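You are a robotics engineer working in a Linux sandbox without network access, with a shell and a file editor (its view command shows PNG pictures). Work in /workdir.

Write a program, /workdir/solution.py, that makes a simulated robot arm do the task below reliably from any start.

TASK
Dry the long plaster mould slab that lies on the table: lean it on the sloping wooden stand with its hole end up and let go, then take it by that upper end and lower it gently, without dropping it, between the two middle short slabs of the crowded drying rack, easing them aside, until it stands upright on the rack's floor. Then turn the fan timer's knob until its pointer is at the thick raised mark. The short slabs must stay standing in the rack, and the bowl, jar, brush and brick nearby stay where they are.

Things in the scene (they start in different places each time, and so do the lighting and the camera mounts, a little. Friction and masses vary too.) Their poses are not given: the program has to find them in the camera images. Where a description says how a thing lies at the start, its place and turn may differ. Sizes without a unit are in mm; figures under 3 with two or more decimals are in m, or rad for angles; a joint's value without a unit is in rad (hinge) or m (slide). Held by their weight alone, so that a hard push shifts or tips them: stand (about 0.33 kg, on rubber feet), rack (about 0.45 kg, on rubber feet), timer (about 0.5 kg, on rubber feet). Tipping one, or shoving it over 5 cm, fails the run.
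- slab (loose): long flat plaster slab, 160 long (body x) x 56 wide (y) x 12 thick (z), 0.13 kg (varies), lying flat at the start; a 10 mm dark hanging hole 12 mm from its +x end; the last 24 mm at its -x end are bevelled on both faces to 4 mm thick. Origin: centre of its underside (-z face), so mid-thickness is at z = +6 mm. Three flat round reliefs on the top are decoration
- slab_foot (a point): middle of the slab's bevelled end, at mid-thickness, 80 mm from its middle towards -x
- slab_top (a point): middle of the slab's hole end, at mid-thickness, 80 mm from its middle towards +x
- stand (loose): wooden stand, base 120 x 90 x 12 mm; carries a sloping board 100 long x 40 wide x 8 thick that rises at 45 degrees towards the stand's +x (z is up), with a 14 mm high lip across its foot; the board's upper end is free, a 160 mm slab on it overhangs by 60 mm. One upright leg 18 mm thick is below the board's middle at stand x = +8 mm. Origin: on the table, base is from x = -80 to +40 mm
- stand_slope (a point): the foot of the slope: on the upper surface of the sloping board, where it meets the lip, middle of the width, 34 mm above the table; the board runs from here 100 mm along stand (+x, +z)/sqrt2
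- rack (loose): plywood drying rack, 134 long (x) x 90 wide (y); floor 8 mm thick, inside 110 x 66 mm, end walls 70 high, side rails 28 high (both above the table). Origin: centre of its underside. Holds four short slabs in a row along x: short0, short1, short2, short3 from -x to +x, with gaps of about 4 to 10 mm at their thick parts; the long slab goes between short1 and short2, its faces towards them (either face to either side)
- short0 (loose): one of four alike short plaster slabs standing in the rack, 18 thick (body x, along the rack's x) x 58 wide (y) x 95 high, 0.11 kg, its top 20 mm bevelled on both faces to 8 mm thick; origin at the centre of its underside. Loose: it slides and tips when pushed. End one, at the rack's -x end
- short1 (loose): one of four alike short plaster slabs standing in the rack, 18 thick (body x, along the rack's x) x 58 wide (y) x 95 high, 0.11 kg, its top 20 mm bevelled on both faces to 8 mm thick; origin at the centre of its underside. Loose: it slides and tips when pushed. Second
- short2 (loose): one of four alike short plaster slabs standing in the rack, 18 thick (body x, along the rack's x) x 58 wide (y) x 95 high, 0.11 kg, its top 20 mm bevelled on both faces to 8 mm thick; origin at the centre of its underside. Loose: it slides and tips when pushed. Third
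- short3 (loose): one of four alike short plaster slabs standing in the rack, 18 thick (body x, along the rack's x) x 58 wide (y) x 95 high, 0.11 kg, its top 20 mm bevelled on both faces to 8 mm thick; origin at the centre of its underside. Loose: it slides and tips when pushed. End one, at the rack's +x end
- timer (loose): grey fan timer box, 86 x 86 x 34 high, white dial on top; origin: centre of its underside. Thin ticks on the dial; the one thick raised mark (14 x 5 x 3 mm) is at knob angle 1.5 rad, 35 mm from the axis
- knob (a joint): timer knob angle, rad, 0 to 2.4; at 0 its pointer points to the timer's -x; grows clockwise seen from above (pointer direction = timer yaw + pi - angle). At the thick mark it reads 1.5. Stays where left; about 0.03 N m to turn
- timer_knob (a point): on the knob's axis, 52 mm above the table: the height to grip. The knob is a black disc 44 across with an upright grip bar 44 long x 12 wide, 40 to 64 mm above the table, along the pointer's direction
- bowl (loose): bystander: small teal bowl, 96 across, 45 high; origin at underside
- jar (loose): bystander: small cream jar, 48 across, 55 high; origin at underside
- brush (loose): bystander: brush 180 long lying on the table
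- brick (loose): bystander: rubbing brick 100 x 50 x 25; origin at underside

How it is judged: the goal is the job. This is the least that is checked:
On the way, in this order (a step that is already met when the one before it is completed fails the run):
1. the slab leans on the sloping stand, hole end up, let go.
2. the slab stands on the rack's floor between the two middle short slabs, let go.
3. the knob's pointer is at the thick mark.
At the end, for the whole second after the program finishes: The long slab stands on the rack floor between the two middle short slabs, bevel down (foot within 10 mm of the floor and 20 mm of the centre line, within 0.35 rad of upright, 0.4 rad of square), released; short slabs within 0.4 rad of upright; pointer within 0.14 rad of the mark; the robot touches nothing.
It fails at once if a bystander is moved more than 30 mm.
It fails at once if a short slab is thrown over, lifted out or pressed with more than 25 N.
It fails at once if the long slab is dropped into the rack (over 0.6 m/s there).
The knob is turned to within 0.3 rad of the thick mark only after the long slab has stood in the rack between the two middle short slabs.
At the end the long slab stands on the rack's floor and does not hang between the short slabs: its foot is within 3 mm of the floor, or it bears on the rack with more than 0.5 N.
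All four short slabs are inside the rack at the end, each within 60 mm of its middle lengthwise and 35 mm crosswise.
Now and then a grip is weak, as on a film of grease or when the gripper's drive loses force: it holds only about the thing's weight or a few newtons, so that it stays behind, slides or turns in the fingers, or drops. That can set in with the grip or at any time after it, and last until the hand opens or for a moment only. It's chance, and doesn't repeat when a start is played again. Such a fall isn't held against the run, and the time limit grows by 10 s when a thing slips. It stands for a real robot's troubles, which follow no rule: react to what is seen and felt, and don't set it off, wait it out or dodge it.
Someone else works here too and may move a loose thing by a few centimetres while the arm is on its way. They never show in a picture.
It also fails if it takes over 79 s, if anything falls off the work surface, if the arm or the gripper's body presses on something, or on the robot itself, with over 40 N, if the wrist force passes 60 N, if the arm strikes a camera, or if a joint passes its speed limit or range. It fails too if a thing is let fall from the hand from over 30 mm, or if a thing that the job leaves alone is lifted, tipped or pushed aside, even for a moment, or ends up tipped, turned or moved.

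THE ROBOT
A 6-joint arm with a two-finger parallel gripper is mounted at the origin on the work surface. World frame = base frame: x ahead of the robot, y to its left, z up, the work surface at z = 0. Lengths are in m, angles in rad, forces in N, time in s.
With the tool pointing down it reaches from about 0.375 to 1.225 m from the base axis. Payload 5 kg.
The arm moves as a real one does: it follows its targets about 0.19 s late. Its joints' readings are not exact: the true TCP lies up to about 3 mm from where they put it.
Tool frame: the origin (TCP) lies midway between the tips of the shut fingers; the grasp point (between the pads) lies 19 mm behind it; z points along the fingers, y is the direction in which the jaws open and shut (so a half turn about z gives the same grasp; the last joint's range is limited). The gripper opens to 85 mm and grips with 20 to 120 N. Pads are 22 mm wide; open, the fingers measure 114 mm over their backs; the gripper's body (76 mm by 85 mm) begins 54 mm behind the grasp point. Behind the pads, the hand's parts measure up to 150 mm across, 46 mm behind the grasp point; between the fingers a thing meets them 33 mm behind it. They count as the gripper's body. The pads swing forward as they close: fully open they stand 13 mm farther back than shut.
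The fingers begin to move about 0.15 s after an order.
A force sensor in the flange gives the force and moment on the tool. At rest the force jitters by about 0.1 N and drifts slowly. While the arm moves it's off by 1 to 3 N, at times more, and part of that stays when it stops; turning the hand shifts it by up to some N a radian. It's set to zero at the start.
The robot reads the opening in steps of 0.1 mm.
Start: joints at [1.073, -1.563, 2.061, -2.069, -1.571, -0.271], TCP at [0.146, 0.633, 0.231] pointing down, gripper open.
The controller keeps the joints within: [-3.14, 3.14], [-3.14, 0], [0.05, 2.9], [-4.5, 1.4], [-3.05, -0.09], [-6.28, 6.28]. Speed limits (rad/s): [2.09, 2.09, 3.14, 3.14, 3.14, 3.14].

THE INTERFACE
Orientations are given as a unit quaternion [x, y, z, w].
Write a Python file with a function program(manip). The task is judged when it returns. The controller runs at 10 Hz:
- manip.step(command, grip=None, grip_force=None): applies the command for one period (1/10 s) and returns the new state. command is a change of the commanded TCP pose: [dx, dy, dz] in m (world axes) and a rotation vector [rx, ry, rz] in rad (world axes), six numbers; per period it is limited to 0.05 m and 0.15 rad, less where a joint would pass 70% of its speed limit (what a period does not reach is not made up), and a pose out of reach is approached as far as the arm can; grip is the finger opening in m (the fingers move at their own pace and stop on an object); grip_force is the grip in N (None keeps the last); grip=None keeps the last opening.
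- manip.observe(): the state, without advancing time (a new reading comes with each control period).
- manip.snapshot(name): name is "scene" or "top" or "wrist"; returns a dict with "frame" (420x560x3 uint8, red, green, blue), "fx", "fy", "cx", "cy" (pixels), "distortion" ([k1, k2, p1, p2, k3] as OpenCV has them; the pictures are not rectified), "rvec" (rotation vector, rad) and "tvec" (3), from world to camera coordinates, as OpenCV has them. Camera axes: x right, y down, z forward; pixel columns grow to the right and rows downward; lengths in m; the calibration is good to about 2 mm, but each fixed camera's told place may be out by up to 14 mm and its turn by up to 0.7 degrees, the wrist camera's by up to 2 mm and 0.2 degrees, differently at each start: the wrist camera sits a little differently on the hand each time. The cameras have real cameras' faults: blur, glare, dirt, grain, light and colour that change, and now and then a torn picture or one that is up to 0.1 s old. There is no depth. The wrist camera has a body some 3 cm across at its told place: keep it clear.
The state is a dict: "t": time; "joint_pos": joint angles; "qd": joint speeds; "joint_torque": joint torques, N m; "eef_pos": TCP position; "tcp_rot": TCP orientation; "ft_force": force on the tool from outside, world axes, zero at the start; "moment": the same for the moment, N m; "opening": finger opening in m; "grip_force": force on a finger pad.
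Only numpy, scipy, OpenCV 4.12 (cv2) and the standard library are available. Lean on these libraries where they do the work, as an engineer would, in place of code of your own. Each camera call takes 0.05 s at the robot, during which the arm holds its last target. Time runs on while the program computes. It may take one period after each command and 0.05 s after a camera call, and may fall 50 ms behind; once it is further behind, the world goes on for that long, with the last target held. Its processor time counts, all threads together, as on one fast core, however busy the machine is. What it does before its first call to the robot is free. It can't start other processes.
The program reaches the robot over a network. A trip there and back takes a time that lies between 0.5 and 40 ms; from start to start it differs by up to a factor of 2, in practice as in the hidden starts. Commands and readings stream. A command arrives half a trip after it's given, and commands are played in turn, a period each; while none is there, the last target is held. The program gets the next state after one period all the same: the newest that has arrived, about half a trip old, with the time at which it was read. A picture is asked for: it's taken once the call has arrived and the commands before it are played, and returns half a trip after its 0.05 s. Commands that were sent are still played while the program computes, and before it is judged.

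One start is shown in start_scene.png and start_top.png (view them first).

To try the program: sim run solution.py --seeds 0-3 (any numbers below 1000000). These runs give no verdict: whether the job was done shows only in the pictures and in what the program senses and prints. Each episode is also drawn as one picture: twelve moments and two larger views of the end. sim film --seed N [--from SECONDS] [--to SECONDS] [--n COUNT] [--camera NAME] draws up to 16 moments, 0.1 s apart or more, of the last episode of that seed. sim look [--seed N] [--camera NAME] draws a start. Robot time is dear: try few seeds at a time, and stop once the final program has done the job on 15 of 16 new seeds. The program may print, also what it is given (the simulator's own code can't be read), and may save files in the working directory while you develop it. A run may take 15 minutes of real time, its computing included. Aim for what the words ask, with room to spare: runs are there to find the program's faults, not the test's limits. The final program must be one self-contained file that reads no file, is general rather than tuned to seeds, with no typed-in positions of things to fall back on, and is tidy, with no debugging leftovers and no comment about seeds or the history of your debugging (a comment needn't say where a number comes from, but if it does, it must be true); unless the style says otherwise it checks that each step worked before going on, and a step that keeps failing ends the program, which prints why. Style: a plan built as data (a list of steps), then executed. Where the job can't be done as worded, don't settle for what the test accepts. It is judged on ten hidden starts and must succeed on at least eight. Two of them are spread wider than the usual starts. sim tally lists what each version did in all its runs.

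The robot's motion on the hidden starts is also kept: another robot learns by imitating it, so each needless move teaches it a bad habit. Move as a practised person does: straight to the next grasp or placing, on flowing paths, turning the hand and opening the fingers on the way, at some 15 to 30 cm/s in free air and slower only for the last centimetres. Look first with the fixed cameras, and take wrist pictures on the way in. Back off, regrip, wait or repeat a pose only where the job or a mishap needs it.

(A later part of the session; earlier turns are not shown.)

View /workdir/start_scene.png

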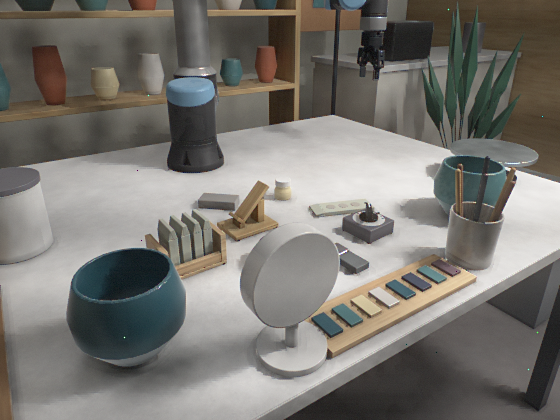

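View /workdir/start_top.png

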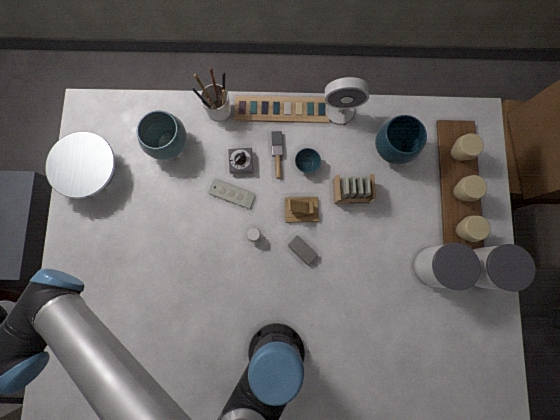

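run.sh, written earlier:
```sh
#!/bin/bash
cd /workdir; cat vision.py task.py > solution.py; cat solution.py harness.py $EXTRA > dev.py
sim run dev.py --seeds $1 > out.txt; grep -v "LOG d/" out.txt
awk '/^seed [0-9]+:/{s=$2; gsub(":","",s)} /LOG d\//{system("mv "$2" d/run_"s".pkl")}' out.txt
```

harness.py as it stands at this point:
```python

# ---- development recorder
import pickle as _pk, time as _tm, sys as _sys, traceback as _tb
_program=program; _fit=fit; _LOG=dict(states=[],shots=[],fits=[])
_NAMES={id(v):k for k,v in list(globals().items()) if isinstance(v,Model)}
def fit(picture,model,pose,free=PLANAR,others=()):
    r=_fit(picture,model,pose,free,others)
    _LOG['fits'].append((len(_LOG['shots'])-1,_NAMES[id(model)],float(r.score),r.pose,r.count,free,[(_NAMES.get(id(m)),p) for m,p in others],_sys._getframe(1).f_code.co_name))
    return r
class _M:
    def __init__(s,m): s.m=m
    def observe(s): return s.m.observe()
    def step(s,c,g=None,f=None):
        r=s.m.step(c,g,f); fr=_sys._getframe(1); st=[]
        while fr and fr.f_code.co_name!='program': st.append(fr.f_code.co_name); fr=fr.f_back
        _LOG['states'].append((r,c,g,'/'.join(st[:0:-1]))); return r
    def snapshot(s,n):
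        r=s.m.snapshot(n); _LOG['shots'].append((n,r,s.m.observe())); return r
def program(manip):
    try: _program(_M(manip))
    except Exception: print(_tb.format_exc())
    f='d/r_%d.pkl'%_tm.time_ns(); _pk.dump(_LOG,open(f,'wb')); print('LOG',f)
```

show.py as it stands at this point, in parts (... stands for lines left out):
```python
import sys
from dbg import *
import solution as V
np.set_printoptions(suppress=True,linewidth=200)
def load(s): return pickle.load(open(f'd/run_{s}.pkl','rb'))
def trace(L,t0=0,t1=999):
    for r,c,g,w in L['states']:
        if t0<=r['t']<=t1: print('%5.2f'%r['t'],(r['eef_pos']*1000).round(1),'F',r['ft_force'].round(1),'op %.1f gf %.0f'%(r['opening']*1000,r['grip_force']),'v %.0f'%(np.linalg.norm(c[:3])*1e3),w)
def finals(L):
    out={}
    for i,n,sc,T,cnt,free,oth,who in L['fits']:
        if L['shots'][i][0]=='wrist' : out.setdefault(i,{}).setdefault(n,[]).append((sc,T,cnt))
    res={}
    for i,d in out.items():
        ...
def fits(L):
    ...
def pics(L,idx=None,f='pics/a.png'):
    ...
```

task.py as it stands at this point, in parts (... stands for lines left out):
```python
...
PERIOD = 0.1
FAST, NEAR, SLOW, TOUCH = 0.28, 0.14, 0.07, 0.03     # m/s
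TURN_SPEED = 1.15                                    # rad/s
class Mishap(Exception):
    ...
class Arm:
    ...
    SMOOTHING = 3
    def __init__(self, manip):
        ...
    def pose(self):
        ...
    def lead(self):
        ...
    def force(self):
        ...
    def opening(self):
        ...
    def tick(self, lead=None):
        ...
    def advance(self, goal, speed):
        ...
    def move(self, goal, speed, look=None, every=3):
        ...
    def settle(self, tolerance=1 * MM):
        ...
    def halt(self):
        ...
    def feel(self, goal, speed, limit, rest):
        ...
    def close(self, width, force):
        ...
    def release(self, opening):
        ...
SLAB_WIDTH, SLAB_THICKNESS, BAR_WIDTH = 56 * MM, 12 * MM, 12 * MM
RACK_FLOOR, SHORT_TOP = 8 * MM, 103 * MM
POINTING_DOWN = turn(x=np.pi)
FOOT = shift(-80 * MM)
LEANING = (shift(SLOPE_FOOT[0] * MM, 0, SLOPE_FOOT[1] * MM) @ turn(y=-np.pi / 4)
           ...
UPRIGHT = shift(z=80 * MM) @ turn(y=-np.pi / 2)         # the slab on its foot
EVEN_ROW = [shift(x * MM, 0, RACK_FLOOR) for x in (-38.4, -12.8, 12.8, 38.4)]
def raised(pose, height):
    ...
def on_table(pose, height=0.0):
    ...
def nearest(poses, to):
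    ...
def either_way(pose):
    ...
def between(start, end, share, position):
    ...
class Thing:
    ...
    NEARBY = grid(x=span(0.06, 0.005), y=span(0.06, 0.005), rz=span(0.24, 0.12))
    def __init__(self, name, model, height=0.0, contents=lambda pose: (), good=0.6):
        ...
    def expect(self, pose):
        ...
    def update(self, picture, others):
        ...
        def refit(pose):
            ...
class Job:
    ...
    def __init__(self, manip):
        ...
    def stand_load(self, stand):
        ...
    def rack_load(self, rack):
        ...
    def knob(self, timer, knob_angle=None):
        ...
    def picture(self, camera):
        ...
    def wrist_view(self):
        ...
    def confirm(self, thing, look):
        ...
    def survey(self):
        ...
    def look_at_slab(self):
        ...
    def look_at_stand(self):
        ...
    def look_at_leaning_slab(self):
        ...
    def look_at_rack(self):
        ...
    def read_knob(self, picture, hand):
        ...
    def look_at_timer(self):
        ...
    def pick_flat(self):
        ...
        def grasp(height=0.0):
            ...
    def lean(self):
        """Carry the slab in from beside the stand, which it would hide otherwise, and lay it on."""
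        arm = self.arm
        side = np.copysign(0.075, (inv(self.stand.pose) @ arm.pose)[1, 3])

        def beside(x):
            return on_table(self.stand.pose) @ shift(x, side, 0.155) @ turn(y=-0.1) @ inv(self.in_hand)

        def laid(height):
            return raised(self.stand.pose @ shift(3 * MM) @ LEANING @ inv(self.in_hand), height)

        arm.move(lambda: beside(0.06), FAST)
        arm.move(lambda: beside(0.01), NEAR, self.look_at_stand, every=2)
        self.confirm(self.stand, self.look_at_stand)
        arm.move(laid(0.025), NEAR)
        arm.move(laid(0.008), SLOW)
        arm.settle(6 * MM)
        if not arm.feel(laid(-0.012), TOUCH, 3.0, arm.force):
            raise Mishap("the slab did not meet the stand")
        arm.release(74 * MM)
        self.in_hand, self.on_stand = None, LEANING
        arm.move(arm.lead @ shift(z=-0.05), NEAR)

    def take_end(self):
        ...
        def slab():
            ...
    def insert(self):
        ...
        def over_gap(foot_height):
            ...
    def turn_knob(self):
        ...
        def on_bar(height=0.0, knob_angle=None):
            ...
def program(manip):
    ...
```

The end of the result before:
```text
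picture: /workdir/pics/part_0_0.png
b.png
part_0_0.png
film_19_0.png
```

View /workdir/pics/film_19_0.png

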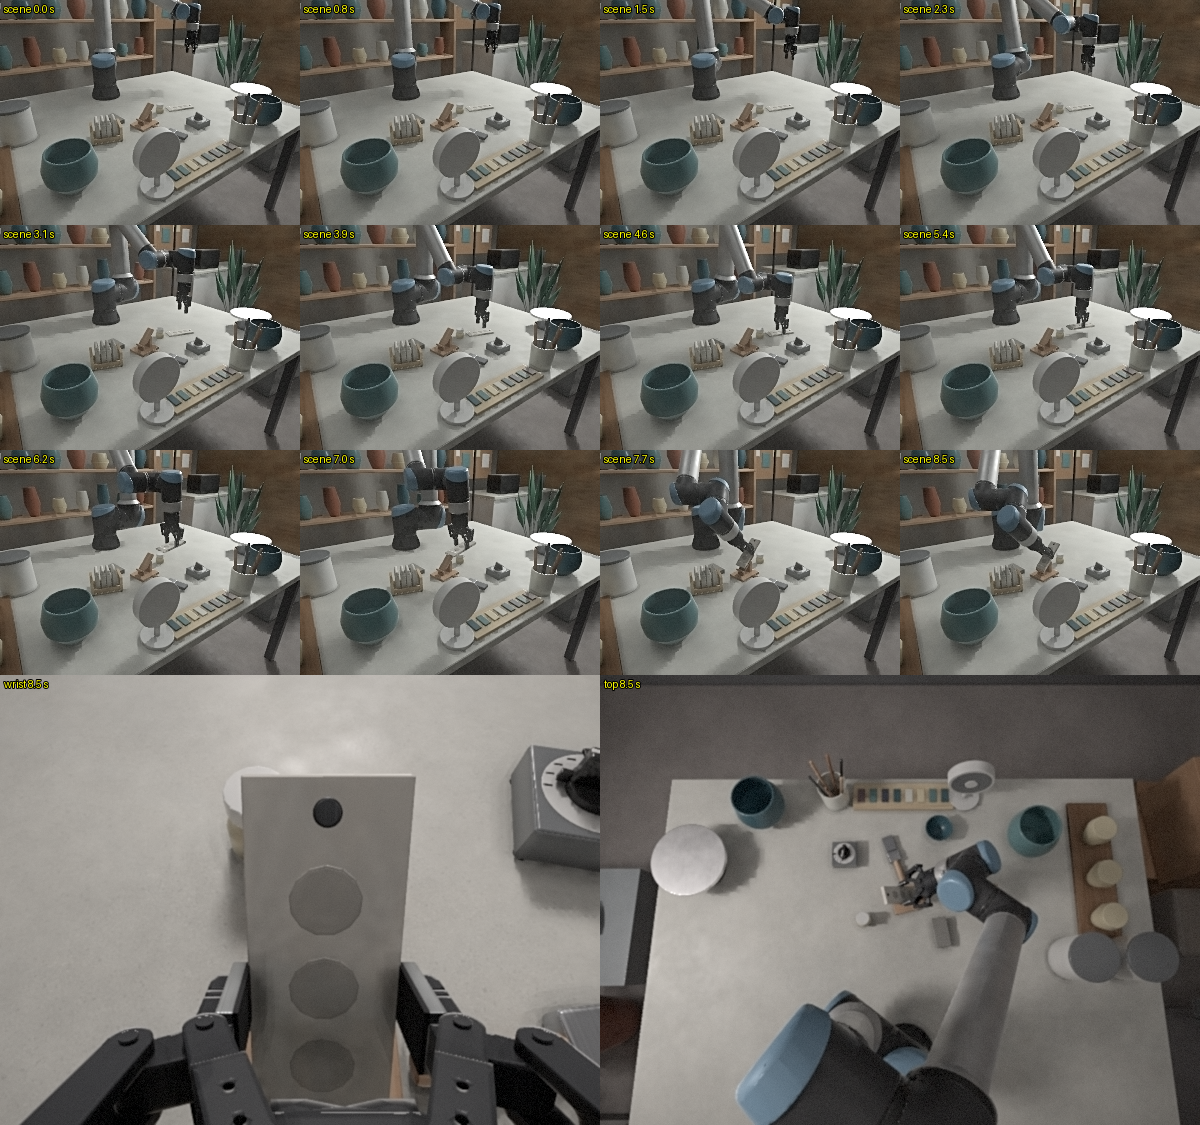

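```bash
cd /workdir && python3 - <<'E'
s=open('harness.py').read()
s=s.replace("_LOG=dict(states=[],shots=[],fits=[])","""_FN='d/r_%d.pkl'%_tm.time_ns()
class _L(list):
    def __init__(s,k): s.k=k
    def append(s,x):
        list.append(s,0); _pk.dump((s.k,x),_F); _F.flush()
_LOG={k:_L(k) for k in ('states','shots','fits')}""")
s=s.replace("    try: _program","    global _F\n    _F=open(_FN,'wb'); print('LOG',_FN)\n    try: _program").replace("    f='d/r_%d.pkl'%_tm.time_ns(); _pk.dump(_LOG,open(f,'wb')); print('LOG',f)\n","")
open('harness.py','w').write(s)
s=open('show.py').read()
s=s.replace("def load(s): return pickle.load(open(f'd/run_{s}.pkl','rb'))","""def load(s):
    L=dict(states=[],shots=[],fits=[]); f=open(f'd/run_{s}.pkl','rb')
    try:
        while 1: k,x=pickle.load(f); L[k].append(x)
    except Exception: return L""")
open('show.py','w').write(s)
E
sed -i 's/arm.feel(laid(-0.012), TOUCH/arm.feel(laid(-0.012), 0.012/' task.py
./run.sh 0; python3 show.py 0; python3 -c "
from show import *; trace(load(0),3.5)"
```

```text
seed 0: ran (27.92 s, 0.58 s of it while the program computed)
  peaks (forces smoothed over 0.04 s; joint_speed as a share of its limit): {'wrist_N': 48.92, 'joint_speed': 0.44}
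  printed:
    survey 0.0
    pick_flat 0.0
    lean 5.225
    take_end 9.4167
    insert 13.8083
    turn_knob 19.9417
    1.4664171906244592
seed 0 drawn, picture: /workdir/pics/film_20_0.png
1 run
 3  1.23 z220 SLAB 0.00 n0 [464.3 270.1   6. ] 1.290
 4  1.70 z196 SLAB 0.53 n21 [463.7 270.3   5.7] 1.341
 5  2.17 z171 SLAB 0.85 n89 [453.2 269.7   4.9] 1.301
 6  2.63 z146 SLAB 0.75 n128 [453.2 268.    5.1] 1.295
 7  3.10 z118 SLAB 0.91 n180 [453.2 265.8   3.1] 1.292
 8  3.37 z 93 SLAB 0.88 n154 [453.4 265.7   1.1] 1.304
 9  3.52 z 78 SLAB 0.88 n153 [453.4 265.6   1.4] 1.305
10  6.29 z144 SLAB 0.86 n99 [557.8  97.4 143.2] 1.731 | STAND 0.45 n22 [508.    0.2   0.4] 1.784
11  6.56 z149 SLAB 0.88 n103 [573.5  60.5 150.2] 1.786 | STAND 0.78 n102 [501.4  -3.7  -5.3] 1.801
12  6.72 z151 SLAB 0.87 n103 [577.   44.5 152.1] 1.790 | STAND 0.83 n136 [501.7  -3.3  -4.3] 1.804
13  9.48 z109 STAND 0.93 n20 [503.5  -4.2  -3.6] 1.794
14 11.55 z176 STAND 0.81 n222 [502.6  -0.5  -2.8] 1.806 | SLAB 0.52 n167 [498.9   9.6  96. ] 1.806
15 11.71 z171 STAND 0.80 n226 [502.7  -0.6  -3.2] 1.799 | SLAB 0.44 n168 [499.8   7.   92.7] 1.797
16 15.07 z271 SLAB 0.56 n112 [ 520.6 -208.1  221. ] 2.870 | RACK 0.75 n214 [ 518.1 -231.5   -1.8] -1.863 | SHORT 0.45 n75 [ 522.9 -219.7    6.2] -1.863 | SHORT 0.62 n129 [ 515.1 -243.1    6.2] -1.863
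17 15.34 z263 SLAB 0.54 n112 [ 521.9 -229.2  216.5] 2.825 | RACK 0.79 n214 [ 517.9 -231.6   -1.7] -1.858 | SHORT 0.58 n76 [ 521.9 -220.8    6.3] -1.858 | SHORT 0.55 n98 [ 514.8 -242.5    6.3] -1.858
18 21.81 z161 TIMER 0.88 n182 [661.1 203.1  -4.9] 0.016 | KNOB 0.62 n107 [661.1 203.1  -4.9] 3.014
19 22.07 z137 TIMER 0.90 n180 [660.5 202.7  -2.7] 0.027 | KNOB 0.79 n107 [660.5 202.7  -2.7] 2.957
20 22.24 z120 TIMER 0.91 n177 [660.5 202.9  -2.4] 0.028 | KNOB 0.80 n108 [660.5 202.9  -2.4] 2.964
21 26.61 z104 TIMER 0.79 n167 [661.3 203.3  -2. ] -0.000 | KNOB 0.74 n107 [661.3 203.3  -2. ] 1.675
 3.62 [454.3 270.7  68.7] F [-0.5 -0.6 -1. ] op 73.9 gf 0 v 14 pick_flat/move/advance
 3.73 [454.6 270.3  59.1] F [-1.  -0.1  0.4] op 73.9 gf 0 v 15 pick_flat/move/advance
 3.83 [454.7 269.9  46.6] F [ 1.  -0.1  0.3] op 73.9 gf 0 v 12 pick_flat/move/advance
 3.92 [454.7 269.7  33.7] F [-0.8  0.7 -0.6] op 73.9 gf 0 v 9 pick_flat/move/advance
 4.03 [454.6 269.6  22.3] F [-0.3  1.3 -0.2] op 73.9 gf 0 v 7 pick_flat/move/advance
 4.12 [454.5 269.5  13.3] F [ 0.3 -1.2 -0.5] op 73.9 gf 0 v 4 pick_flat/settle
 4.22 [454.4 269.5   6.6] F [ 0.7 -0.6  0.1] op 73.9 gf 0 v 2 pick_flat/settle
 4.33 [454.4 269.5   2.3] F [-0.6  0.2 -0.9] op 73.9 gf 0 v 0 pick_flat/settle
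 4.42 [454.4 269.5   0.1] F [-0.5  0.3 -0.6] op 73.9 gf 0 v 0 pick_flat/settle
 4.53 [454.4 269.5  -0.7] F [0.  0.4 0. ] op 73.9 gf 0 v 0 pick_flat/close
 4.62 [454.4 269.5  -0.9] F [-0.2 -0.2 -0.1] op 70.5 gf 0 v 0 pick_flat/close
 4.72 [454.4 269.5  -1. ] F [ 0.4 -0.1  0.5] op 56.2 gf 0 v 0 pick_flat/close
 4.83 [454.9 269.6  -0.7] F [-2.2 -0.6 10.6] op 54.4 gf 51 v 0 pick_flat/close
 4.92 [454.9 269.6  -0.7] F [-2.2 -0.9 10.8] op 54.4 gf 51 v 0 pick_flat/close
 5.03 [454.8 269.6  -0.5] F [ 0.7  0.1 -0.8] op 54.3 gf 53 v 7 pick_flat/move/advance
 5.12 [454.2 269.4   2. ] F [-1.4 -0.2 -3.4] op 54.3 gf 53 v 18 pick_flat/move/advance
 5.22 [454.2 269.4  11.9] F [ 1.2 -0.9 -3.2] op 54.3 gf 53 v 30 pick_flat/move/advance
 5.33 [454.7 269.3  31.2] F [-1.  1. -4.] op 54.3 gf 53 v 27 lean/move/advance
 5.42 [457.3 266.   55.4] F [-1.2  1.6 -1.7] op 54.3 gf 53 v 25 lean/move/advance
 5.53 [463.2 256.8  77.1] F [-1.3  1.   1.3] op 54.3 gf 53 v 29 lean/move/advance
 5.62 [473.  240.6  92.3] F [-1.7  1.7 -0.7] op 54.3 gf 53 v 29 lean/move/advance
 5.72 [485.5 220.  102.7] F [ 0.4 -0.7  0.7] op 54.3 gf 53 v 29 lean/move/advance
 5.83 [499.  197.5 111.1] F [-0.5 -0.8 -0.5] op 54.3 gf 53 v 29 lean/move/advance
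 5.92 [513.1 174.3 118.9] F [-0.1  0.7  1.2] op 54.3 gf 53 v 29 lean/move/advance
 6.03 [527.2 150.9 126.5] F [-1.8  1.3  0.5] op 54.3 gf 53 v 29 lean/move/advance
 6.12 [541.3 127.5 134. ] F [-2.   0.7 -0.6] op 54.3 gf 53 v 23 lean/move/advance
 6.22 [553.9 105.4 140.5] F [-3.2 -2.  -0.2] op 54.3 gf 53 v 17 lean/move/advance
 6.39 [567.3  77.9 146.9] F [-2.  -0.6 -0.9] op 54.3 gf 53 v 13 lean/move/advance
 6.49 [570.8  66.9 148.4] F [-3.4  0.5 -1.8] op 54.3 gf 53 v 13 lean/move/advance
 6.66 [574.6  50.2 150.3] F [-1.1  0.7 -0.8] op 54.3 gf 53 v 8 lean/confirm
 6.82 [576.2  40.1 151.8] F [-2.1  0.5 -1.1] op 54.3 gf 53 v 7 lean/move/advance
 6.92 [574.9  35.4 151.6] F [-2.9  1.2  0.7] op 54.3 gf 53 v 10 lean/move/advance
 7.02 [569.8  31.5 149.3] F [-1.8  0.9  0.6] op 54.3 gf 53 v 15 lean/move/advance
 7.12 [560.2  27.9 144.7] F [-2.2  1.7  1.6] op 54.3 gf 53 v 15 lean/move/advance
 7.22 [548.1  24.2 138.9] F [-2.5  1.3  0.8] op 54.3 gf 53 v 15 lean/move/advance
 7.32 [535.   20.7 132.8] F [-1.3  0.6  1.7] op 54.3 gf 53 v 15 lean/move/advance
 7.42 [521.9  17.2 126.7] F [-3.8 -0.5  2.1] op 54.3 gf 53 v 11 lean/move/advance
 7.52 [510.8  14.2 120.8] F [-2.1 -1.2  1.6] op 54.3 gf 53 v 9 lean/move/advance
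 7.62 [503.2  12.1 114.5] F [-2.5 -1.5  1.1] op 54.3 gf 53 v 6 lean/settle
 7.72 [499.4  11.1 108.5] F [-2.1 -0.8  1.4] op 54.3 gf 53 v 3 lean/settle
 7.82 [497.9  10.7 104. ] F [-1.8 -0.8  1.9] op 54.3 gf 53 v 0 lean/settle
 7.92 [497.3  10.7 101.7] F [-2.   0.1  2.7] op 54.3 gf 53 v 0 lean/feel/advance
 8.02 [497.2  10.7 100.6] F [-2.1 -1.3  2.8] op 54.3 gf 53 v 1 lean/feel/advance
 8.12 [497.1  10.7  99.9] F [-2.1 -0.6  2.8] op 54.3 gf 53 v 1 lean/feel/advance
 8.22 [497.1  10.7  98.9] F [-2.4 -0.8  3. ] op 54.3 gf 53 v 1 lean/feel/advance
 8.32 [497.1  10.7  97.9] F [-2.3 -1.   3.1] op 54.3 gf 53 v 1 lean/feel/advance
 8.42 [497.1  10.7  96.7] F [-2.5 -1.   3.1] op 54.3 gf 53 v 1 lean/feel/advance
 8.52 [497.1  10.7  95.6] F [-2.3 -0.8  2.6] op 54.3 gf 53 v 1 lean/feel/advance
 8.62 [497.1  10.7  94.4] F [-2.2 -1.8  2.4] op 54.3 gf 53 v 1 lean/feel/advance
 8.72 [497.1  10.8  93.3] F [-2.6  0.9  6.7] op 54.3 gf 53 v 1 lean/feel/advance
 8.82 [497.2  10.8  92.4] F [-6.1  2.3 20.8] op 54.3 gf 54 v 2 lean/release
 8.92 [497.1  10.8  92.5] F [-2.4 -1.2  3.6] op 57.9 gf 0 v 0 lean/release
 9.02 [497.1  10.8  92.9] F [-2.4 -1.1  3.8] op 71.8 gf 0 v 0 lean/release
 9.12 [497.1  10.7  93.2] F [-2.6 -1.3  3.3] op 73.9 gf 0 v 4 lean/move/advance
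 9.22 [497.3   9.5  94.6] F [-2.7 -1.3  2.9] op 73.9 gf 0 v 8 lean/move/advance
 9.32 [498.1   6.1  98.1] F [-2.2 -0.2  2.6] op 73.9 gf 0 v 12 lean/move/advance
 9.42 [499.6   0.2 104.2] F [-2.4 -1.   3.4] op 73.9 gf 0 v 12 lean/move/advance
 9.58 [502.4 -11.1 115.7] F [-2.2 -1.3  3.3] op 73.9 gf 0 v 9 take_end/move/advance
 9.68 [503.2 -15.1 121.5] F [-1.8 -2.1  2.8] op 70.5 gf 0 v 7 take_end/move/advance
 9.78 [503.5 -17.  128. ] F [-2.7 -2.2  2.7] op 56.2 gf 0 v 9 take_end/move/advance
 9.88 [503.1 -15.2 134.5] F [-3.4 -2.5  2.5] op 42.4 gf 0 v 9 take_end/move/advance
 9.98 [502.  -10.9 140.8] F [-4.3 -0.3  1.6] op 42.0 gf 0 v 9 take_end/move/advance
10.08 [500.8  -5.7 147. ] F [-2.7 -0.2  2.6] op 42.0 gf 0 v 9 take_end/move/advance
10.18 [499.6  -0.2 153.2] F [-3.9 -0.1  2.1] op 42.0 gf 0 v 9 take_end/move/advance
10.28 [498.3   5.4 159.5] F [-4.5 -2.1  1.8] op 42.0 gf 0 v 9 take_end/move/advance
10.38 [497.   11.  165.7] F [-4.4 -1.6  0.9] op 42.0 gf 0 v 9 take_end/move/advance
10.48 [495.8  16.7 171.9] F [-3.7 -2.   2. ] op 42.0 gf 0 v 9 take_end/move/advance
10.58 [494.6  22.3 178.2] F [-4.9 -2.4  2.2] op 42.0 gf 0 v 9 take_end/move/advance
10.68 [493.4  27.9 184.4] F [-3.9 -2.7  3. ] op 42.0 gf 0 v 9 take_end/move/advance
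10.78 [492.2  33.5 190.6] F [-6.7 -4.   1.4] op 42.0 gf 0 v 7 take_end/move/advance
10.88 [491.   39.3 195.2] F [-5.2 -3.6  2. ] op 42.0 gf 0 v 7 take_end/move/advance
10.98 [489.9  45.3 197.1] F [-5.1 -4.3  1. ] op 42.0 gf 0 v 8 take_end/move/advance
11.08 [488.6  51.8 195.7] F [-5.7 -5.  -0.5] op 42.0 gf 0 v 8 take_end/move/advance
11.18 [487.2  58.5 192.1] F [-6.7 -3.6 -0.8] op 42.0 gf 0 v 8 take_end/move/advance
11.28 [485.9  65.3 187.7] F [-6.5 -4.8  0.7] op 42.0 gf 0 v 8 take_end/move/advance
11.38 [484.6  72.1 183. ] F [-6.5 -5.3  0.2] op 42.0 gf 0 v 6 take_end/move/advance
11.48 [483.3  77.5 178.5] F [-6.4 -4.9 -1.5] op 42.0 gf 0 v 5 take_end/move/advance
11.65 [481.8  80.8 172.3] F [-5.9 -5.6  1.2] op 42.0 gf 0 v 7 take_end/move/advance
11.81 [482.7  78.3 167.6] F [-6.1 -5.9  0.4] op 42.0 gf 0 v 8 take_end/move/advance
11.91 [483.8  75.2 163.9] F [-4.9 -5.8  1.2] op 42.0 gf 0 v 8 take_end/move/advance
12.01 [485.3  70.9 158.9] F [-5.9 -6.8 -0.6] op 42.0 gf 0 v 8 take_end/move/advance
12.11 [486.7  65.9 153.5] F [-5.4 -6.   0.7] op 42.0 gf 0 v 8 take_end/move/advance
12.21 [488.1  60.8 148.1] F [-5.8 -6.6  0.9] op 42.0 gf 0 v 8 take_end/move/advance
12.31 [489.4  55.7 142.7] F [-5.6 -5.8  0.5] op 42.0 gf 0 v 8 take_end/move/advance
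12.41 [490.7  50.6 137.4] F [-6.6 -5.4 -0.5] op 42.0 gf 0 v 5 take_end/settle
12.51 [491.8  46.2 132.8] F [-5.5 -4.9 -0.2] op 42.0 gf 0 v 3 take_end/settle
12.61 [492.5  43.1 129.5] F [-5.8 -5.5  0.2] op 42.0 gf 0 v 0 take_end/settle
12.71 [492.9  41.5 127.8] F [-5.6 -6.2  0.4] op 42.0 gf 0 v 0 take_end/settle
12.81 [493.   40.9 127.2] F [-5.1 -5.   0.3] op 42.0 gf 0 v 0 take_end/close
12.91 [493.1  40.6 127. ] F [-5.4 -6.   0.2] op 38.4 gf 0 v 0 take_end/close
13.01 [493.1  40.6 127. ] F [-5.1 -6.1  0.5] op 23.7 gf 0 v 0 take_end/close
13.11 [493.3  40.5 127.2] F [-6.  -6.1  8.1] op 11.1 gf 61 v 0 take_end/close
13.21 [493.4  40.5 127.3] F [-6.6 -6.2  5.7] op 11.1 gf 61 v 0 take_end/close
13.31 [493.4  40.5 127.3] F [-6.  -7.1  3.8] op 11.1 gf 61 v 2 take_end/move/advance
13.41 [493.1  40.5 128. ] F [-6.  -5.8 -1.3] op 11.1 gf 60 v 4 take_end/move/advance
13.51 [493.   40.5 130.5] F [-6.1 -5.3 -1.4] op 11.1 gf 60 v 7 take_end/move/advance
13.61 [493.   40.5 135.2] F [-5.7 -6.  -2.3] op 11.1 gf 60 v 13 take_end/move/advance
13.71 [493.   40.5 143.8] F [-6.2 -6.3 -2.6] op 11.1 gf 60 v 20 take_end/move/advance
13.81 [493.2  40.6 158. ] F [-7.1 -6.9 -1.7] op 11.1 gf 60 v 27 take_end/move/advance
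13.91 [493.6  40.4 178.1] F [-6.6 -6.6 -1.2] op 11.1 gf 60 v 22 insert/move/advance
14.01 [494.3  36.5 199.4] F [-6.6 -4.8  0.3] op 11.1 gf 60 v 22 insert/move/advance
14.11 [495.5  25.6 216.6] F [-6.1 -3.5  0.8] op 11.1 gf 60 v 28 insert/move/advance
14.21 [497.5   6.7 227.9] F [-5.  -4.1 -0.2] op 11.1 gf 60 v 28 insert/move/advance
14.31 [500.  -17.4 235.2] F [-6.3 -3.5 -0.1] op 11.1 gf 60 v 28 insert/move/advance
14.41 [502.8 -43.5 240.9] F [-4.2 -5.5 -1.4] op 11.1 gf 60 v 28 insert/move/advance
14.51 [505.8 -70.2 246.2] F [-5.7 -4.4  0.9] op 11.1 gf 60 v 28 insert/move/advance
14.61 [508.7 -97.2 251.4] F [-5.5 -5.2 -0.3] op 11.1 gf 60 v 28 insert/move/advance
14.71 [ 511.7 -124.2  256.6] F [-6.4 -4.2 -0.9] op 11.1 gf 60 v 28 insert/move/advance
14.81 [ 514.7 -151.3  261.8] F [-5.4 -2.2  0.7] op 11.1 gf 60 v 28 insert/move/advance
14.91 [ 517.6 -178.2  266.9] F [-7.4 -6.1 -2.6] op 11.1 gf 60 v 18 insert/move/advance
15.01 [ 520.  -201.8  270.6] F [-6.5 -6.1 -1.3] op 11.1 gf 60 v 10 insert/move/advance
15.18 [ 521.8 -225.1  270.7] F [-5.7 -4.  -0.2] op 11.1 gf 60 v 8 insert/move/advance
15.28 [ 521.9 -229.6  267.4] F [-5.4 -3.8 -1. ] op 11.1 gf 60 v 8 insert/move/advance
15.44 [ 520.6 -231.2  257.8] F [-5.6 -3.4 -0.6] op 11.1 gf 60 v 9 insert/move/advance
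15.54 [ 519.8 -231.4  252.2] F [-6.  -4.1 -1. ] op 11.1 gf 60 v 6 insert/settle
15.64 [ 518.8 -231.4  246. ] F [-4.3 -3.7 -1.6] op 11.1 gf 60 v 3 insert/settle
15.74 [ 518.2 -231.4  241.2] F [-4.8 -3.3 -0.9] op 11.1 gf 60 v 0 insert/settle
15.84 [ 517.9 -231.4  238.6] F [-6.1 -3.1 -1.3] op 11.1 gf 60 v 2 insert/feel/advance
15.94 [ 517.9 -231.5  237. ] F [-5.8 -2.6 -1. ] op 11.1 gf 60 v 3 insert/feel/advance
16.04 [ 517.9 -231.5  234.7] F [-5.4 -4.  -0.4] op 11.1 gf 60 v 5 insert/feel/advance
16.14 [ 517.9 -231.5  231.1] F [-5.5 -3.3 -0.9] op 11.1 gf 60 v 5 insert/feel/advance
16.24 [ 517.9 -231.5  226.5] F [-5.5 -3.8 -0.6] op 11.1 gf 60 v 5 insert/feel/advance
16.34 [ 517.9 -231.5  221.6] F [-5.7 -4.1 -0.6] op 11.1 gf 60 v 5 insert/feel/advance
16.44 [ 517.9 -231.5  216.6] F [-6.4 -4.  -1.1] op 11.1 gf 60 v 5 insert/feel/advance
16.54 [ 517.9 -231.5  211.6] F [-5.9 -3.1 -1. ] op 11.1 gf 60 v 5 insert/feel/advance
16.64 [ 517.9 -231.5  206.6] F [-6.1 -2.8 -0.7] op 11.1 gf 60 v 5 insert/feel/advance
16.74 [ 517.9 -231.5  201.5] F [-5.8 -3.  -0.8] op 11.1 gf 60 v 5 insert/feel/advance
16.84 [ 517.9 -231.5  196.4] F [-4.9 -3.2 -0.6] op 11.1 gf 60 v 5 insert/feel/advance
16.94 [ 517.9 -231.5  191.4] F [-5.8 -4.2 -1.4] op 11.1 gf 60 v 5 insert/feel/advance
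17.04 [ 517.9 -231.5  186.3] F [-5.9 -3.9  0.4] op 11.1 gf 60 v 5 insert/feel/advance
17.14 [ 517.9 -231.5  181.2] F [-5.5 -2.6 -0.3] op 11.1 gf 60 v 5 insert/feel/advance
17.24 [ 517.9 -231.5  176.2] F [-5.8 -4.  -0.7] op 11.1 gf 60 v 5 insert/feel/advance
17.34 [ 517.9 -231.5  171.1] F [-5.7 -3.9 -1.4] op 11.1 gf 60 v 5 insert/feel/advance
17.44 [ 517.9 -231.5  166.1] F [-6.2 -4.3 -1.9] op 11.1 gf 60 v 3 insert/feel/advance
17.54 [ 517.8 -231.5  161.7] F [-5.9 -3.  -1.9] op 11.1 gf 60 v 2 insert/feel/advance
17.64 [ 517.8 -231.5  158.7] F [-5.6 -3.2 -2. ] op 11.1 gf 60 v 0 insert/feel/advance
17.74 [ 517.8 -231.5  157.1] F [-6.7 -3.1 -1. ] op 11.1 gf 60 v 0 insert/feel/advance
17.84 [ 517.8 -231.5  156.5] F [-6.2 -2.6 -0.8] op 11.1 gf 60 v 1 insert/feel/advance
17.94 [ 517.9 -231.5  156.1] F [-5.9 -2.9 -0.7] op 11.1 gf 60 v 1 insert/feel/advance
18.04 [ 517.9 -231.5  155.2] F [-5.5 -3.1 -0.4] op 11.1 gf 60 v 2 insert/feel/advance
18.14 [ 517.9 -231.5  153.8] F [-6.  -3.3 -0.4] op 11.1 gf 60 v 2 insert/feel/advance
18.24 [ 517.9 -231.5  152. ] F [-6.6 -3.9 -1.3] op 11.1 gf 60 v 2 insert/feel/advance
18.34 [ 517.9 -231.5  150.1] F [-5.7 -3.9 -0.7] op 11.1 gf 60 v 2 insert/feel/advance
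18.44 [ 517.9 -231.5  148.1] F [-5.9 -3.1 -0.3] op 11.1 gf 60 v 2 insert/feel/advance
18.54 [ 517.9 -231.5  146.1] F [-5.8 -3.3  0.3] op 11.1 gf 60 v 2 insert/feel/advance
18.64 [ 517.9 -231.5  144.1] F [-6.3 -3.  -0.5] op 11.1 gf 60 v 2 insert/feel/advance
18.74 [ 517.9 -231.5  142.2] F [-6.3 -3.6 -0.3] op 11.1 gf 60 v 2 insert/feel/advance
18.84 [ 517.9 -231.5  140.2] F [-6.3 -2.9 -0.9] op 11.1 gf 60 v 2 insert/feel/advance
18.94 [ 517.9 -231.5  138.2] F [-5.1 -3.8 -0.4] op 11.1 gf 60 v 2 insert/feel/advance
19.04 [ 517.9 -231.5  136.2] F [-5.8 -4.  -0.5] op 11.1 gf 60 v 2 insert/feel/advance
19.14 [ 518.6 -232.1  135.2] F [-13.1   1.5  34.3] op 11.1 gf 66 v 2 insert/feel/advance
19.24 [ 519.5 -233.   134.8] F [-16.6   3.9  50.9] op 11.1 gf 68 v 5 insert
19.34 [ 519.5 -233.   135.1] F [-10.7  -0.   24. ] op 11.1 gf 65 v 0 insert/release
19.44 [ 519.  -232.5  135.2] F [-6.2 -3.  -0.8] op 14.7 gf 0 v 0 insert/release
19.54 [ 518.5 -232.1  134.9] F [-5.6 -3.3  0.3] op 29.4 gf 0 v 0 insert/release
19.64 [ 518.5 -232.1  135.2] F [-5.6 -2.5 -0.1] op 36.0 gf 0 v 5 insert/move/advance
19.74 [ 518.5 -232.1  137.3] F [-6.3 -3.3 -0.6] op 36.0 gf 0 v 10 insert/move/advance
19.84 [ 518.4 -232.1  143.2] F [-6.5 -3.8 -2.1] op 36.0 gf 0 v 15 insert/move/advance
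19.94 [ 518.5 -232.1  153.6] F [-6.4 -3.8 -1.1] op 36.0 gf 0 v 15 insert/move/advance
20.04 [ 518.8 -232.   166.7] F [-6.8 -4.2 -0.1] op 36.0 gf 0 v 13 turn_knob/move/advance
20.14 [ 520.3 -228.2  178.8] F [-5.9 -5.8  0. ] op 36.0 gf 0 v 20 turn_knob/move/advance
20.24 [ 524.1 -217.5  187. ] F [-7.2 -5.4  0.2] op 36.0 gf 0 v 29 turn_knob/move/advance
20.34 [ 530.8 -198.7  190.3] F [-6.1 -5.3 -0.1] op 36.0 gf 0 v 29 turn_knob/move/advance
20.44 [ 539.1 -174.7  190.3] F [-6.2 -2.7  1. ] op 36.0 gf 0 v 29 turn_knob/move/advance
20.54 [ 548.1 -148.6  189.1] F [-6.  -3.4  0.6] op 36.0 gf 0 v 29 turn_knob/move/advance
20.64 [ 557.3 -121.8  187.4] F [-5.1 -5.  -0.8] op 36.0 gf 0 v 29 turn_knob/move/advance
20.74 [566.6 -94.8 185.6] F [-7.9 -4.3 -2.3] op 36.0 gf 0 v 29 turn_knob/move/advance
20.84 [575.9 -67.6 183.8] F [-6.2 -3.7  0.2] op 36.0 gf 0 v 29 turn_knob/move/advance
20.94 [585.2 -40.5 181.9] F [-7.  -5.5 -0.2] op 36.0 gf 0 v 29 turn_knob/move/advance
21.04 [594.5 -13.3 180.1] F [-7.5 -4.4 -0.2] op 36.0 gf 0 v 29 turn_knob/move/advance
21.14 [603.8  13.9 178.2] F [-5.7 -2.   0.4] op 36.0 gf 0 v 29 turn_knob/move/advance
21.24 [613.1  41.1 176.4] F [-4.2 -3.9  0.5] op 36.0 gf 0 v 29 turn_knob/move/advance
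21.34 [622.5  68.2 174.5] F [-5.3 -4.2  0.5] op 36.0 gf 0 v 29 turn_knob/move/advance
21.44 [631.8  95.4 172.7] F [-7.4 -3.8  0.8] op 36.0 gf 0 v 29 turn_knob/move/advance
21.54 [641.1 122.6 170.8] F [-7.4 -3.1  1. ] op 36.0 gf 0 v 29 turn_knob/move/advance
21.64 [650.3 149.6 168.8] F [-5.3 -1.   0.1] op 36.0 gf 0 v 20 turn_knob/move/advance
21.74 [658.3 173.1 165.2] F [-5.1 -1.8  0.6] op 36.0 gf 0 v 14 turn_knob/move/advance
21.91 [665.6 196.2 154.2] F [-5.5 -2.8  2.1] op 36.0 gf 0 v 15 turn_knob/move/advance
22.01 [666.9 200.8 145.4] F [-5.5 -2.1  1.3] op 36.0 gf 0 v 15 turn_knob/move/advance
22.18 [665.9 202.9 126.5] F [-5.9 -3.6 -0.2] op 36.0 gf 0 v 15 turn_knob/move/advance
22.34 [663.9 203.1 110.7] F [-5.8 -3.2 -0. ] op 36.0 gf 0 v 12 turn_knob/move/advance
22.44 [662.9 203.  102.1] F [-6.2 -3.3  0.2] op 36.0 gf 0 v 9 turn_knob/move/advance
22.54 [661.7 202.9  92.5] F [-6.  -3.7 -0.5] op 36.0 gf 0 v 7 turn_knob/move/advance
22.64 [660.9 202.8  84. ] F [-7.  -4.4  0. ] op 36.0 gf 0 v 7 turn_knob/move/advance
22.74 [660.7 202.8  76.7] F [-6.1 -3.8  1.1] op 36.0 gf 0 v 6 turn_knob/move/advance
22.84 [660.6 202.9  69.9] F [-5.2 -3.3  0.1] op 36.0 gf 0 v 6 turn_knob/move/advance
22.94 [660.5 202.9  63.5] F [-6.3 -3.2  0.6] op 36.0 gf 0 v 6 turn_knob/move/advance
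23.04 [660.5 202.9  57.2] F [-6.3 -4.5  0.3] op 36.0 gf 0 v 4 turn_knob/settle
23.14 [660.5 202.9  51.8] F [-5.9 -3.4 -0.2] op 36.0 gf 0 v 2 turn_knob/settle
23.24 [660.4 202.9  48. ] F [-6.6 -3.8  0.4] op 36.0 gf 0 v 0 turn_knob/settle
23.34 [660.4 202.9  46.1] F [-5.6 -3.6 -0.1] op 36.0 gf 0 v 0 turn_knob/settle
23.44 [660.4 202.9  45.4] F [-6.1 -3.3 -0. ] op 36.0 gf 0 v 0 turn_knob/close
23.54 [660.5 202.9  45.1] F [-5.9 -3.4  0.4] op 32.4 gf 0 v 0 turn_knob/close
23.64 [660.5 202.9  45. ] F [-5.9 -3.9  0.2] op 17.7 gf 0 v 0 turn_knob/close
23.74 [660.6 202.9  45.1] F [-6.6 -3.9  2.5] op 11.1 gf 35 v 0 turn_knob/close
23.84 [660.6 202.9  45.1] F [-6.7 -3.9  3. ] op 11.1 gf 35 v 0 turn_knob/close
23.94 [660.6 202.9  45.1] F [-6.1 -3.7  3. ] op 11.1 gf 35 v 0 turn_knob/move/advance
24.04 [660.6 202.9  45.1] F [-7.1 -4.1  2.4] op 11.1 gf 35 v 0 turn_knob/move/advance
24.14 [660.6 202.8  45.1] F [-7.2 -5.3  3.9] op 11.1 gf 35 v 0 turn_knob/move/advance
24.24 [660.6 202.8  45.1] F [-5.1 -5.4  3.4] op 11.1 gf 35 v 0 turn_knob/move/advance
24.34 [660.6 202.7  45.1] F [-6.5 -5.8  4.2] op 11.1 gf 35 v 0 turn_knob/move/advance
24.44 [660.6 202.7  45.1] F [-7.8 -5.3  3.6] op 11.1 gf 35 v 0 turn_knob/move/advance
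24.54 [660.6 202.7  45.1] F [-6.7 -4.   4.4] op 11.1 gf 35 v 0 turn_knob/move/advance
24.64 [660.6 202.8  45.1] F [-6.8 -2.6  3.9] op 11.1 gf 35 v 0 turn_knob/move/advance
24.74 [660.5 202.8  45.1] F [-7.7 -3.8  3.8] op 11.1 gf 35 v 0 turn_knob/move/advance
24.84 [660.5 202.8  45.1] F [-4.7 -2.3  3.6] op 11.1 gf 35 v 0 turn_knob/move/advance
24.94 [660.5 202.8  45.1] F [-5.6 -1.1  3.7] op 11.1 gf 35 v 0 turn_knob/move/advance
25.04 [660.5 202.8  45.1] F [-5.7 -1.8  3.5] op 11.1 gf 35 v 0 turn_knob/settle
25.14 [660.5 202.8  45.1] F [-5.5 -1.6  5.1] op 11.1 gf 35 v 0 turn_knob/settle
25.24 [660.5 202.8  45.1] F [-4.6 -2.2  5.3] op 11.1 gf 35 v 0 turn_knob/settle
25.34 [660.5 202.8  45.1] F [-5.6 -0.3  4.8] op 11.1 gf 35 v 0 turn_knob/settle
25.44 [660.5 202.9  45.1] F [-4.6 -0.3  4.8] op 11.1 gf 35 v 0 turn_knob/settle
25.54 [660.5 202.9  45.1] F [-4.7 -0.5  5.3] op 11.1 gf 35 v 0 turn_knob/release
25.64 [660.4 202.9  45.1] F [-1.9  0.4  0.2] op 14.7 gf 0 v 0 turn_knob/release
25.74 [660.5 202.9  45. ] F [-1.5  0.4  0.9] op 29.4 gf 0 v 0 turn_knob/release
25.84 [660.4 202.9  45.1] F [-1.8  0.2  0.4] op 36.0 gf 0 v 5 turn_knob/move/advance
25.94 [660.3 202.8  47.2] F [-1.3 -0.1 -0.5] op 36.0 gf 0 v 10 turn_knob/move/advance
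26.04 [660.3 202.8  53.1] F [-2.1 -0.5 -0.7] op 36.0 gf 0 v 15 turn_knob/move/advance
26.14 [660.4 202.8  63.4] F [-0.7 -0.5 -2.5] op 36.0 gf 0 v 15 turn_knob/move/advance
26.24 [660.6 202.9  76.6] F [-2.8  0.   0.7] op 36.0 gf 0 v 10 turn_knob/settle
26.34 [660.7 202.9  89. ] F [-1.5 -0.5 -0.1] op 36.0 gf 0 v 5 turn_knob/settle
26.44 [660.8 202.9  97.9] F [-1.5 -0.6  0.4] op 36.0 gf 0 v 0 turn_knob/settle
26.54 [660.7 202.9 102.5] F [-1.6  0.7 -0.2] op 36.0 gf 0 v 0 turn_knob/settle
```

View /workdir/pics/a.png

View /workdir/pics/film_20_0.png

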